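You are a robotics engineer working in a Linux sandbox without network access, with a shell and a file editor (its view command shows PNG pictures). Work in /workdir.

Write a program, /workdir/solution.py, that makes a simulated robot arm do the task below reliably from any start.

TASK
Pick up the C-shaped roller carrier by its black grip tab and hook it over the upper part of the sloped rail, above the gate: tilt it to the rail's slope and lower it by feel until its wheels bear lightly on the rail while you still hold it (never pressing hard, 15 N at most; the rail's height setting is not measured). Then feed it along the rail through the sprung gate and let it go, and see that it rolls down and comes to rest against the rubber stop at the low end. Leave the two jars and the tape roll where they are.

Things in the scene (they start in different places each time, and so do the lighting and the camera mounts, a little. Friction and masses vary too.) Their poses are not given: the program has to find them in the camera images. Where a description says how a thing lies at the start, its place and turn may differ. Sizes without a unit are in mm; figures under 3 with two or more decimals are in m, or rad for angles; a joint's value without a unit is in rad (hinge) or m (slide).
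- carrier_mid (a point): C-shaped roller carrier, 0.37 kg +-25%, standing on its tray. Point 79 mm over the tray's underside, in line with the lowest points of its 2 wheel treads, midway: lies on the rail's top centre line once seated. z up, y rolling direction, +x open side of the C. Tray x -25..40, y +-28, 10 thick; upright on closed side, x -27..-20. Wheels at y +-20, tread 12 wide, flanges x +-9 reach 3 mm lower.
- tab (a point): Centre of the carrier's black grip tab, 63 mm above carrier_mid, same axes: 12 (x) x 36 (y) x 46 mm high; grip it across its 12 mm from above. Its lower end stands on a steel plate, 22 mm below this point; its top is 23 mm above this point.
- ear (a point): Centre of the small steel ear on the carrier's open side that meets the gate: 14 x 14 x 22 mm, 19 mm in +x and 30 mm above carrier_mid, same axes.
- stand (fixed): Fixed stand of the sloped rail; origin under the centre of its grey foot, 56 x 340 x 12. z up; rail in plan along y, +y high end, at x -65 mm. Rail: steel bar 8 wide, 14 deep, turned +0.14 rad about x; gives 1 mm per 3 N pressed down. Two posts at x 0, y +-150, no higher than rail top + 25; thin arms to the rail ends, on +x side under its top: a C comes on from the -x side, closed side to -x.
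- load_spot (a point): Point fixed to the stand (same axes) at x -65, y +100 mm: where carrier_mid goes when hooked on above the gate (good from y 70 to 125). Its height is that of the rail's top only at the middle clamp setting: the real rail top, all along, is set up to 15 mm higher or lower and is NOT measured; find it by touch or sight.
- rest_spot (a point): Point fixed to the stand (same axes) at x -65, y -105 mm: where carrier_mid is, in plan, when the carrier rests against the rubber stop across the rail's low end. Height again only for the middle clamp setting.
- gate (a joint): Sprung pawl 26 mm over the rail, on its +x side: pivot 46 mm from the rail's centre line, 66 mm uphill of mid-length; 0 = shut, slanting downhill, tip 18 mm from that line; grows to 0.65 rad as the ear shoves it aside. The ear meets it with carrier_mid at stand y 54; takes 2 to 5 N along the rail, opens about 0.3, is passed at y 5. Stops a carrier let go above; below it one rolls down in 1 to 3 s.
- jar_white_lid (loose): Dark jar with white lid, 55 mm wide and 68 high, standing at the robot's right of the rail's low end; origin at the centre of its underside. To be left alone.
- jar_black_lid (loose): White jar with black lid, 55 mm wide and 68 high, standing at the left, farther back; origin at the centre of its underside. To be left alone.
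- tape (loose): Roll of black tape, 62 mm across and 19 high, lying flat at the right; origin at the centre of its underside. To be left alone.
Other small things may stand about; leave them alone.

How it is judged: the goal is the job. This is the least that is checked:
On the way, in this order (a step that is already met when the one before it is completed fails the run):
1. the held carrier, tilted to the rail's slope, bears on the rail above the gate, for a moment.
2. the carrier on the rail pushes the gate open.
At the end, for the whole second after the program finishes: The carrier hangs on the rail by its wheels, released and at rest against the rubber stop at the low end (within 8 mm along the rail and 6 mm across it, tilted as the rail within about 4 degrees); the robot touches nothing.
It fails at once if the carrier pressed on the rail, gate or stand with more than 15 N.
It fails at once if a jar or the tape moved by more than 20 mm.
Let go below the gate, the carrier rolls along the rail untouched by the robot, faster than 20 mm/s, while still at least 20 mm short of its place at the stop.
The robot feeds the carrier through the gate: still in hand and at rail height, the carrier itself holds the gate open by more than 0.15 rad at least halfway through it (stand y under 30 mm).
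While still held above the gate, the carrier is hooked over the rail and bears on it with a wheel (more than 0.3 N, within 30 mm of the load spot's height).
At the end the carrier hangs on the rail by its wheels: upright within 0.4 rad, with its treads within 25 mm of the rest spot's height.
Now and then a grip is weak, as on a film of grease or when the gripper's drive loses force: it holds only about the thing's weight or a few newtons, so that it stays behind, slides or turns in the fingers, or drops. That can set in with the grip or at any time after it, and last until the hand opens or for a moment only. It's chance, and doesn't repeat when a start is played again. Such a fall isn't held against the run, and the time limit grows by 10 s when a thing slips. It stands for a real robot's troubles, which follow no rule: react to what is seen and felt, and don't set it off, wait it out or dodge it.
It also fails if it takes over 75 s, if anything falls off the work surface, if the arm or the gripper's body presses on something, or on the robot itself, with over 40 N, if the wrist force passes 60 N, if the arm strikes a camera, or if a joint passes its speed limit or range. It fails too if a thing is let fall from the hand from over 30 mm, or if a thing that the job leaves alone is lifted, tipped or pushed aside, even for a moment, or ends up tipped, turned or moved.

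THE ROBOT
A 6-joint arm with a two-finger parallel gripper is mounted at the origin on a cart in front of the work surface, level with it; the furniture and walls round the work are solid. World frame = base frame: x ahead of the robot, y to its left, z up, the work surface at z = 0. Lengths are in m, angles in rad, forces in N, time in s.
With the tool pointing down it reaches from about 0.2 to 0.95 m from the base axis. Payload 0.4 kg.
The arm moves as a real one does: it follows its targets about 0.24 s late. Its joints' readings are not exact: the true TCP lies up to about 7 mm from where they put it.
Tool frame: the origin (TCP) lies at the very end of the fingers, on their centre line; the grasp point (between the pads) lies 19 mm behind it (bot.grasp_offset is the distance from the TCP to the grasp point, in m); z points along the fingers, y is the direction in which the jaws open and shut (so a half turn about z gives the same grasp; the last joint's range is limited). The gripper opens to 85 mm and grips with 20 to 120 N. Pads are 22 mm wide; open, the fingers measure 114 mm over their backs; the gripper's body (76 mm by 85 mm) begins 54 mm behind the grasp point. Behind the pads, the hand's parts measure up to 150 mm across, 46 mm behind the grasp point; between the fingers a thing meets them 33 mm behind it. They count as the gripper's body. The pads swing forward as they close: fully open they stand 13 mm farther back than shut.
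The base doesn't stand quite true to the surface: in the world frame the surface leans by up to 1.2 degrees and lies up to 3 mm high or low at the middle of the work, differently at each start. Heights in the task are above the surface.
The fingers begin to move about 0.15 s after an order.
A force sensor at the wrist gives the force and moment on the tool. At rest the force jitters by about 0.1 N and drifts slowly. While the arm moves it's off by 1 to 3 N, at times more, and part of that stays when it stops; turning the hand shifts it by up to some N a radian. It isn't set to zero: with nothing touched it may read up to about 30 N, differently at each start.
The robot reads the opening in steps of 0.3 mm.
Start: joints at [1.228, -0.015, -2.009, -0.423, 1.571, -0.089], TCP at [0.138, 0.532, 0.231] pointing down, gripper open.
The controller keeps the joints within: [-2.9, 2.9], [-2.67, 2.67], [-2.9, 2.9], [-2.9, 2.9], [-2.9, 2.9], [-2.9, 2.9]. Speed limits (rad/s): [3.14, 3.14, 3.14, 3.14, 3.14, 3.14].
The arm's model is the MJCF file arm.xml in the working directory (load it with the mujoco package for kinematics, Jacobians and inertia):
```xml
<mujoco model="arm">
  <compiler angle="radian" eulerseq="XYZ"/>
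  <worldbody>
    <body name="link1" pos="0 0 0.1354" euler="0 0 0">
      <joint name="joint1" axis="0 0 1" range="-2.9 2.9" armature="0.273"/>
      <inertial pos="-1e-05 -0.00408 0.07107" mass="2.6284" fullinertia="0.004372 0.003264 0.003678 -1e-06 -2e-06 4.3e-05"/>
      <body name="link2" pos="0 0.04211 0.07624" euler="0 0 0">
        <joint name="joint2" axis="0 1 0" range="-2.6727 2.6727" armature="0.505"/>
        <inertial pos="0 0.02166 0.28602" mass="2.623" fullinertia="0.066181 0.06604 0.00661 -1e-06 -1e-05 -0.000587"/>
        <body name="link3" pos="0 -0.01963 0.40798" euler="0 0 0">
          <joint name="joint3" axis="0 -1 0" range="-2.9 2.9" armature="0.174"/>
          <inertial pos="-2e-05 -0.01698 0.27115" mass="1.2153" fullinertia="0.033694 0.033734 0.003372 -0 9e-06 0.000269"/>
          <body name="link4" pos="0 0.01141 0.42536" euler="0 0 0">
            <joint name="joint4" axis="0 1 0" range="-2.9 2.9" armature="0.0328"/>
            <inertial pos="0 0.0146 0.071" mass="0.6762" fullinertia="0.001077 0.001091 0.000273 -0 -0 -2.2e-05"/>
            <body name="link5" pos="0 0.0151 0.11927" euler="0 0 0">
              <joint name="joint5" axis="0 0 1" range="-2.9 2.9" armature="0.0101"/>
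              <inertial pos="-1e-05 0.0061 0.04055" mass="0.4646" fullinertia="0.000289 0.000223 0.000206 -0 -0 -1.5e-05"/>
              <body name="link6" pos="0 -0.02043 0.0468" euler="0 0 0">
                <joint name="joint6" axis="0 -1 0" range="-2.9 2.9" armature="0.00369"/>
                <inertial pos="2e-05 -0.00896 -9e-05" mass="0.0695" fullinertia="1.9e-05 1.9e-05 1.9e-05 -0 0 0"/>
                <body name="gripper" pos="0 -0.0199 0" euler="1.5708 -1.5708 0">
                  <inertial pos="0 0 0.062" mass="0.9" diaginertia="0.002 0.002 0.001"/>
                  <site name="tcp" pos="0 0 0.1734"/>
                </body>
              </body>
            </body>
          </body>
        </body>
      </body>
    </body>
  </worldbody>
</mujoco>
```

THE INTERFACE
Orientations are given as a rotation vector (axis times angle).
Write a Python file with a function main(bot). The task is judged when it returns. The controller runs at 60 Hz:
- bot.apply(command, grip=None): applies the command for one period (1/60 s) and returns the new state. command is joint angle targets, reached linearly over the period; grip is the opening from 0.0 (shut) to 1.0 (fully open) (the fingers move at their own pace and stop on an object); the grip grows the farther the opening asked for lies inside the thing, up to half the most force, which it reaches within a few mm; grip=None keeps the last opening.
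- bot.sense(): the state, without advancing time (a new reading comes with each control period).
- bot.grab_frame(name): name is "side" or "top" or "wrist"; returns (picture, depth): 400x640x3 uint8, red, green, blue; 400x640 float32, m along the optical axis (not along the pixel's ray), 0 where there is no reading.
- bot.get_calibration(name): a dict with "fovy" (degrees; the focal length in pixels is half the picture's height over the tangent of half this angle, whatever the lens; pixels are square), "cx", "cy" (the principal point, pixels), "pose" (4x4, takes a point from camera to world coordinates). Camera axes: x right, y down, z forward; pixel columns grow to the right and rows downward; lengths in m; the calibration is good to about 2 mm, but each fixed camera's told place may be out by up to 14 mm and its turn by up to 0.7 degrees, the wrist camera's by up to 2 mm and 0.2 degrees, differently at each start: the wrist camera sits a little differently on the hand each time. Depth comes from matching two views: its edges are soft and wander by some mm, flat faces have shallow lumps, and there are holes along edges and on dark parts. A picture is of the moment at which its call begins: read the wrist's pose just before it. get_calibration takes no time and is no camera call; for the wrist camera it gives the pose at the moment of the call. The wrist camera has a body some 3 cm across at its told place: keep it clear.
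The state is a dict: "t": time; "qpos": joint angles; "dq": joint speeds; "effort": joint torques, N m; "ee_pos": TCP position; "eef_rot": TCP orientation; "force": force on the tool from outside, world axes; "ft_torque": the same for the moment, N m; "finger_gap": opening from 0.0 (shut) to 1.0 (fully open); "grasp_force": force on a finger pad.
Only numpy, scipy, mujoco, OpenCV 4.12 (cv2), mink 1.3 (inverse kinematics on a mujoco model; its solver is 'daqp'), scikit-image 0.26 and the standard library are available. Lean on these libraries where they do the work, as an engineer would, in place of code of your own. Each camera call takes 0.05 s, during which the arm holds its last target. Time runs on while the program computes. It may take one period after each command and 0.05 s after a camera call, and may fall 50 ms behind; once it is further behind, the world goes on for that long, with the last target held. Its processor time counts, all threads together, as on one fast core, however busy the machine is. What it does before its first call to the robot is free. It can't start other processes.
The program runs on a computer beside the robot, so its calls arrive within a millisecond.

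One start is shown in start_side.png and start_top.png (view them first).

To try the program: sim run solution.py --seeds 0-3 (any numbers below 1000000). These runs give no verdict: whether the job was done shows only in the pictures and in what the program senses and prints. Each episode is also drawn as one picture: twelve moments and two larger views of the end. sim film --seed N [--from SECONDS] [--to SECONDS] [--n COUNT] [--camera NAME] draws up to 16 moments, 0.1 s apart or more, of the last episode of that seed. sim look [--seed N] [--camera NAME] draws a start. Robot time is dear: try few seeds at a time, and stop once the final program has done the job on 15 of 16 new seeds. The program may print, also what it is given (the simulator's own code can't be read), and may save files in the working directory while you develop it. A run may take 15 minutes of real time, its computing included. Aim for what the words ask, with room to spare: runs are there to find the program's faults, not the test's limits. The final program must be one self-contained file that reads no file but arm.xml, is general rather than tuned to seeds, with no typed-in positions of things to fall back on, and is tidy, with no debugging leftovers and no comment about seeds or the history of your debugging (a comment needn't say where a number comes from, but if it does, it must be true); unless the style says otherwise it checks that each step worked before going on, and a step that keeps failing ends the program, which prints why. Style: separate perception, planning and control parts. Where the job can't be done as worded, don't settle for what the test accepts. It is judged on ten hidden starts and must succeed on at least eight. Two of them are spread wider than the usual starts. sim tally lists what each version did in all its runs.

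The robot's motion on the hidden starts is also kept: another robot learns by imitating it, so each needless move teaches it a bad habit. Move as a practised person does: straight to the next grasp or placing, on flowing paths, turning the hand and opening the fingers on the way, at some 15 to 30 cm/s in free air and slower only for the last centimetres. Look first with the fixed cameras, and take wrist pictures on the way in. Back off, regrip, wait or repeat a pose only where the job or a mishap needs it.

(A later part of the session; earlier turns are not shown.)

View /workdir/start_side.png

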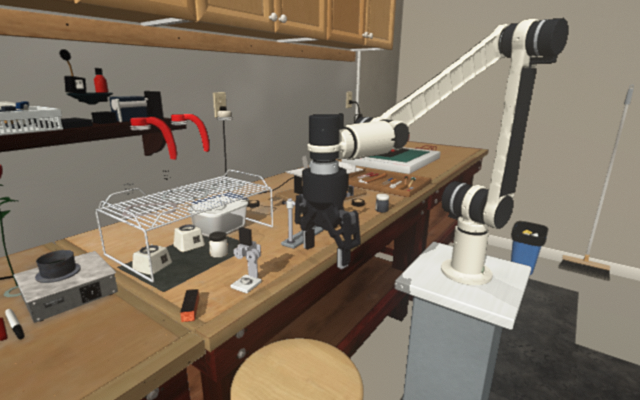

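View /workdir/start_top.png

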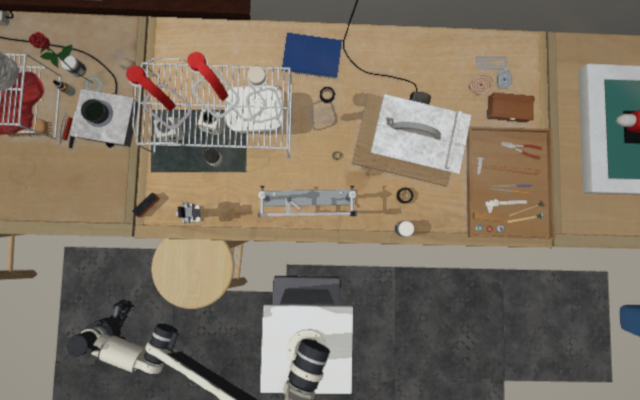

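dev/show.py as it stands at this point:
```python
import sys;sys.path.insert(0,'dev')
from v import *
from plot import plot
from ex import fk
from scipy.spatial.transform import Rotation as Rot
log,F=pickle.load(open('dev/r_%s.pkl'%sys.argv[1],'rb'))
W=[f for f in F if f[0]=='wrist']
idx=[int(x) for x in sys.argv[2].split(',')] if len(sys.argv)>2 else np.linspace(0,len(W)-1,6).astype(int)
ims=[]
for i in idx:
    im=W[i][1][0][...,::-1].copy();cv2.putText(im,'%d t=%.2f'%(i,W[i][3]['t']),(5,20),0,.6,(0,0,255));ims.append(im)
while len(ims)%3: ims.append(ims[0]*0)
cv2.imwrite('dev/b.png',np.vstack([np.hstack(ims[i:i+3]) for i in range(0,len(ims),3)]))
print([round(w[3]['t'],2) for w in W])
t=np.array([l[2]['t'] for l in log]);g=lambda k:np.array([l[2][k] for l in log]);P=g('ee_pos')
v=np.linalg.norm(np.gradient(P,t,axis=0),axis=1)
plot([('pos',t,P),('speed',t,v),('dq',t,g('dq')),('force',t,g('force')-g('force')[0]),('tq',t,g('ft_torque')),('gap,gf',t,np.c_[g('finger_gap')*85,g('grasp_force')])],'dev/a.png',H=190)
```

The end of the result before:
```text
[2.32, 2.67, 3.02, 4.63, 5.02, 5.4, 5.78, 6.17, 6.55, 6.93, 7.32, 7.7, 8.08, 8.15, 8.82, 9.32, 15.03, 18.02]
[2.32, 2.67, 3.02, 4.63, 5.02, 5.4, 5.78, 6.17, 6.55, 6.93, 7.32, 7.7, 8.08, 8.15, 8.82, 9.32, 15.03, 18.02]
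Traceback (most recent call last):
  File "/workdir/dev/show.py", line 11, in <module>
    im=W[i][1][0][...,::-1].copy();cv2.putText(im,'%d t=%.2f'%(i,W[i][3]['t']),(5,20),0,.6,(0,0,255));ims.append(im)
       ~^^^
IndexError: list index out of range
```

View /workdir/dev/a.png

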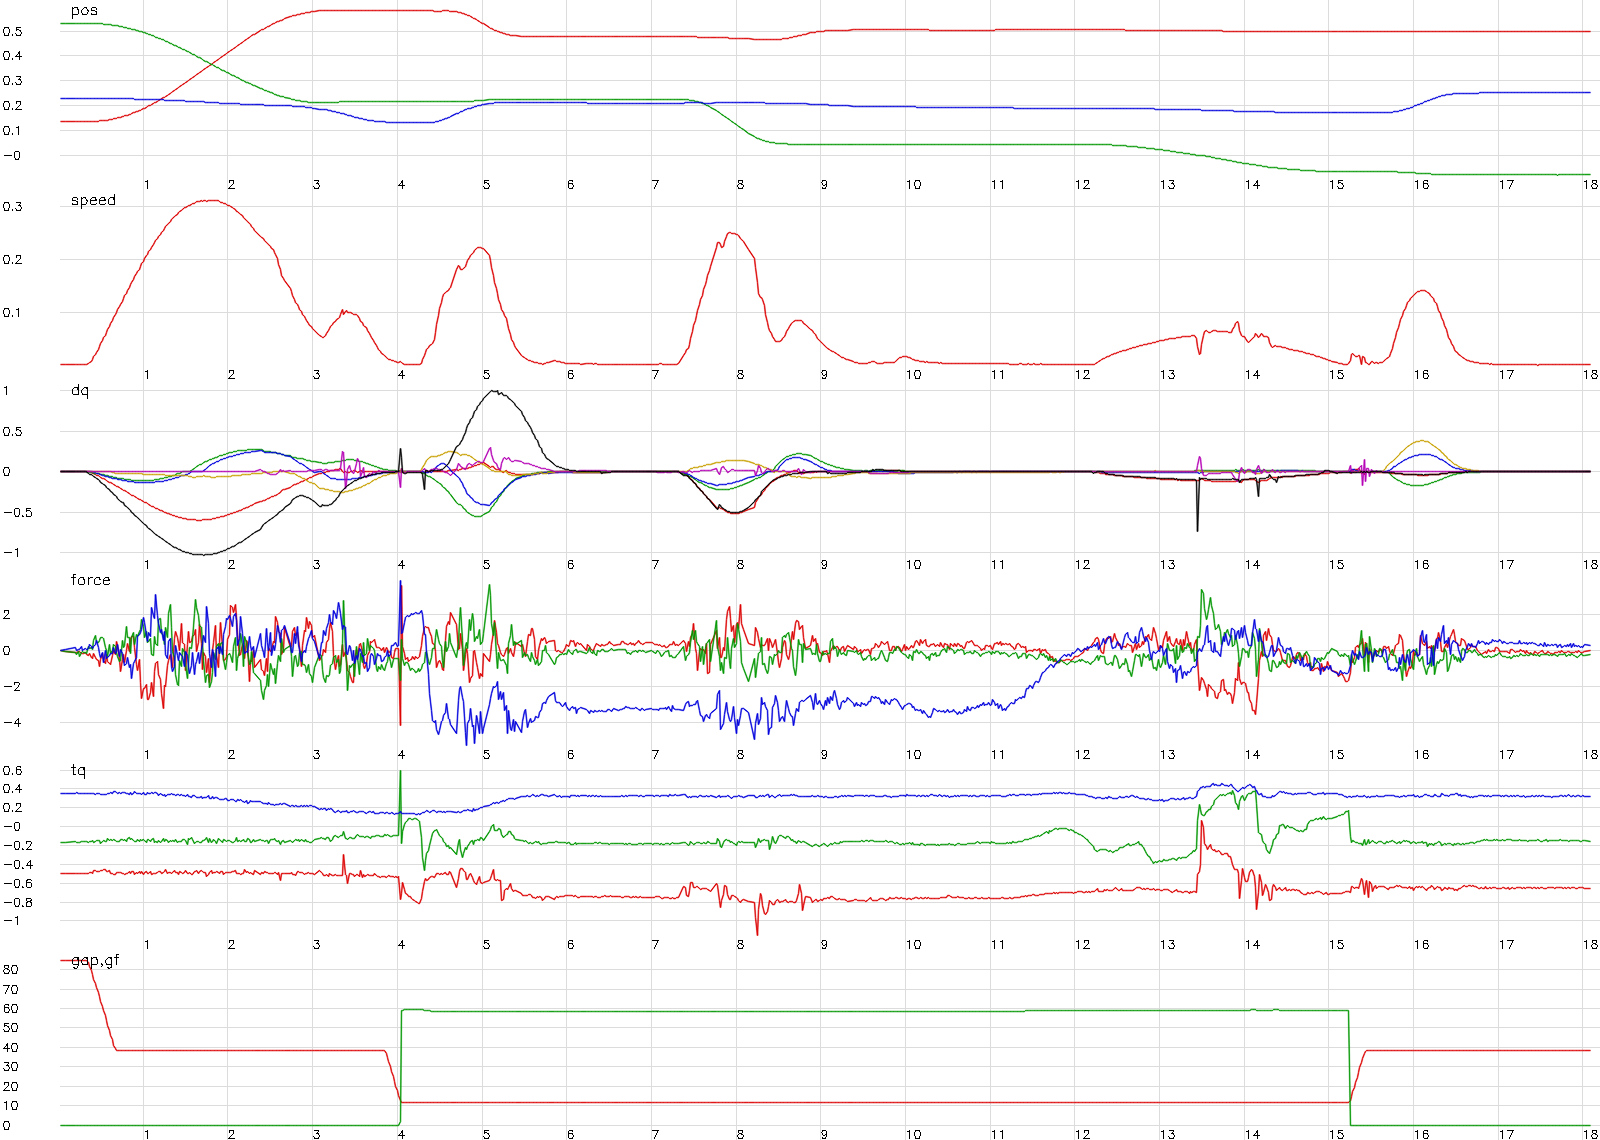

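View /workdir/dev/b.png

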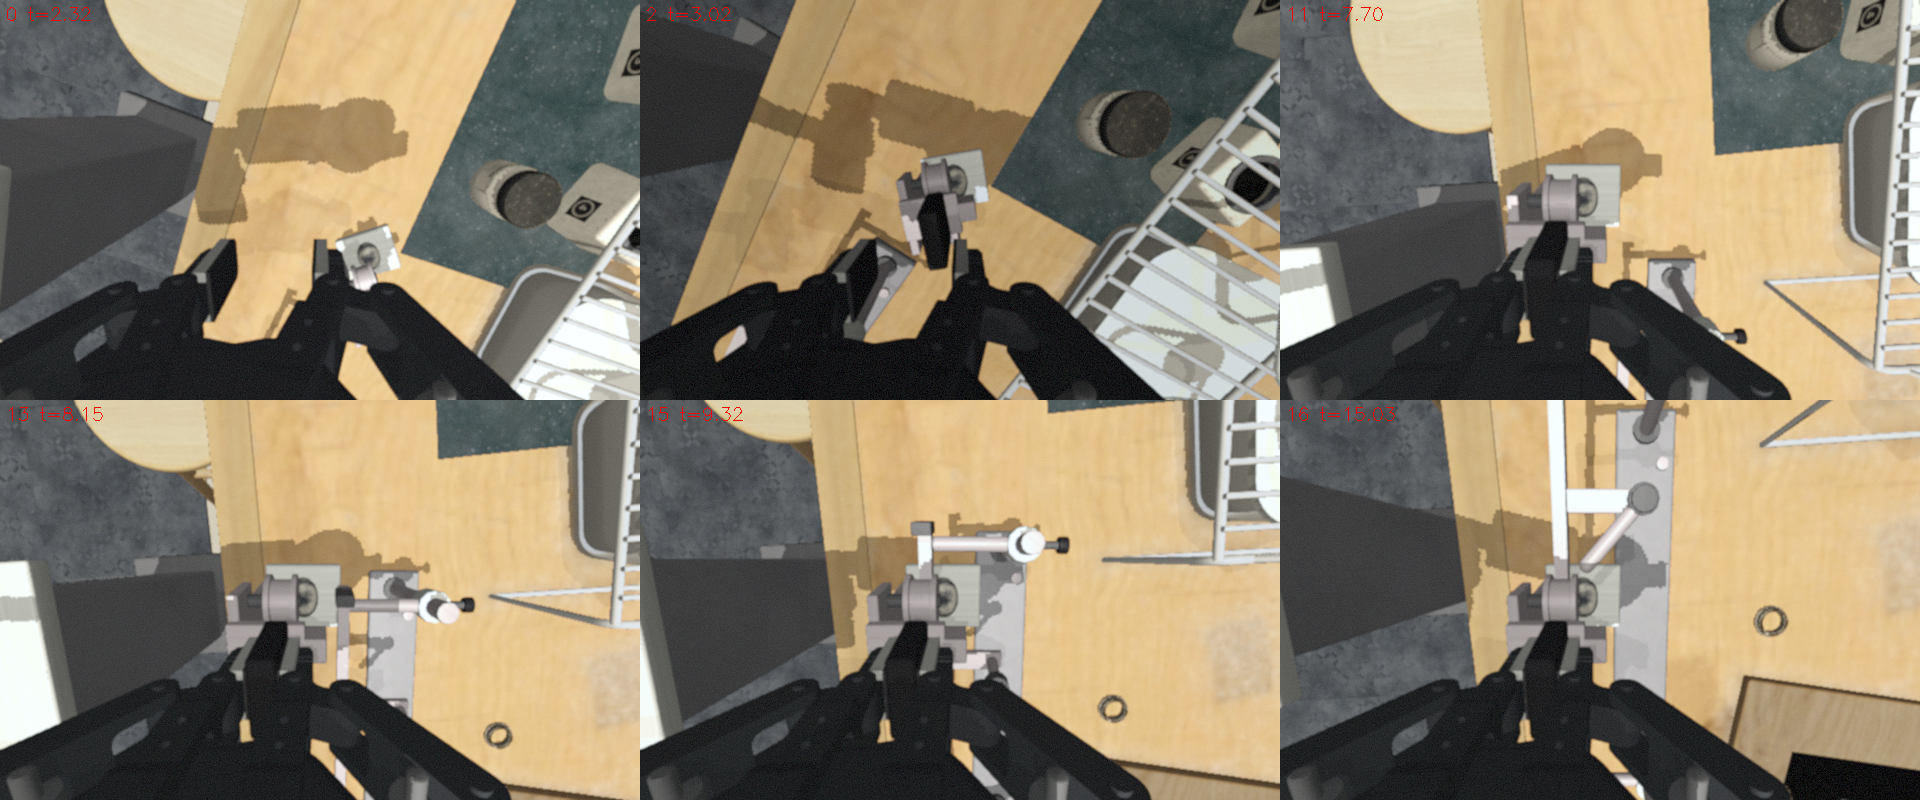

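```bash
cd /workdir; python dev/show.py 79277 1,2,3
```

View /workdir/dev/a.png

View /workdir/dev/b.png

```text
[1.58, 1.93, 2.28, 3.9]
```

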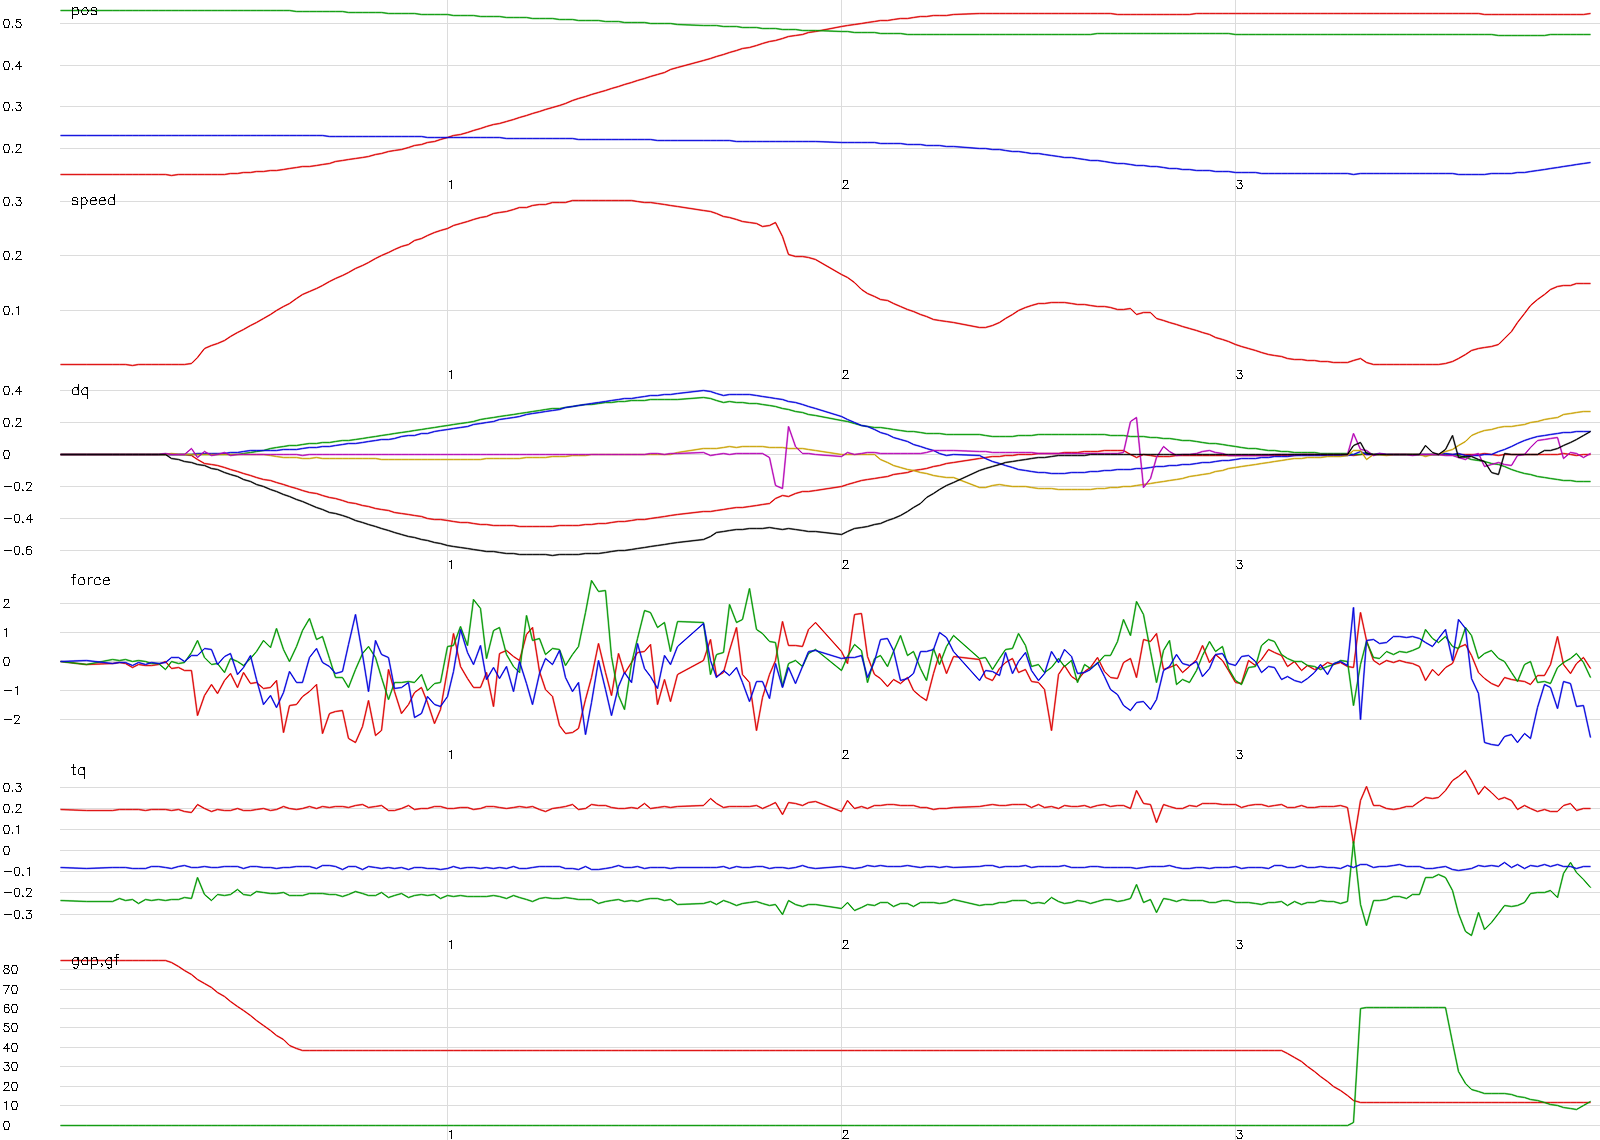

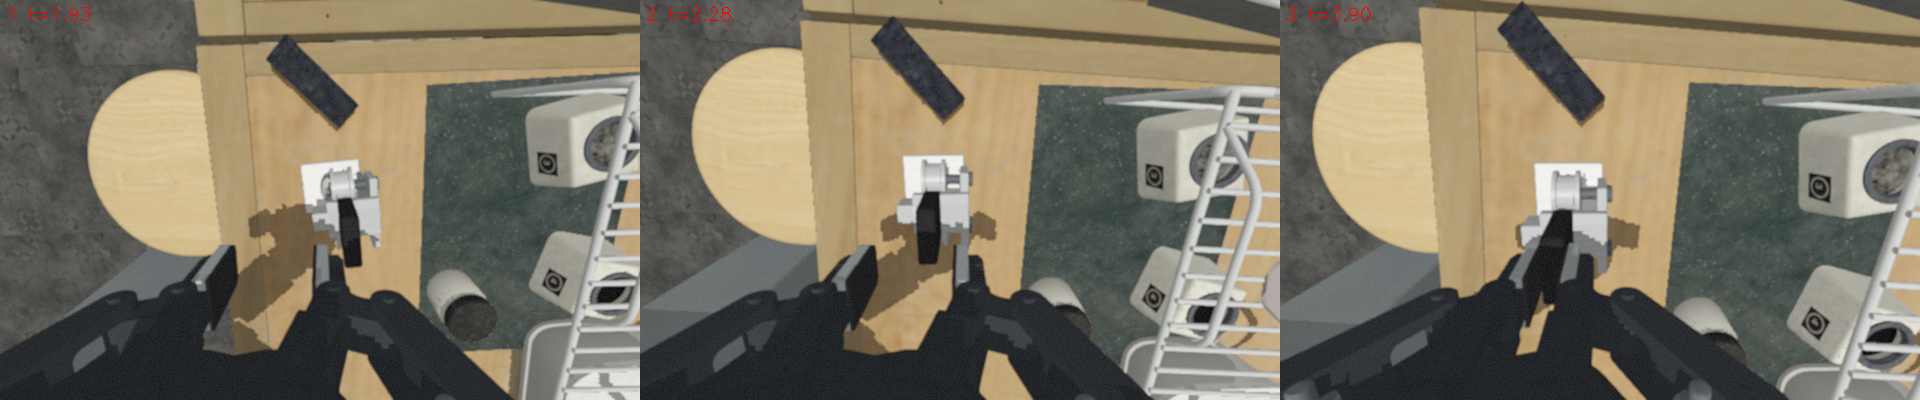

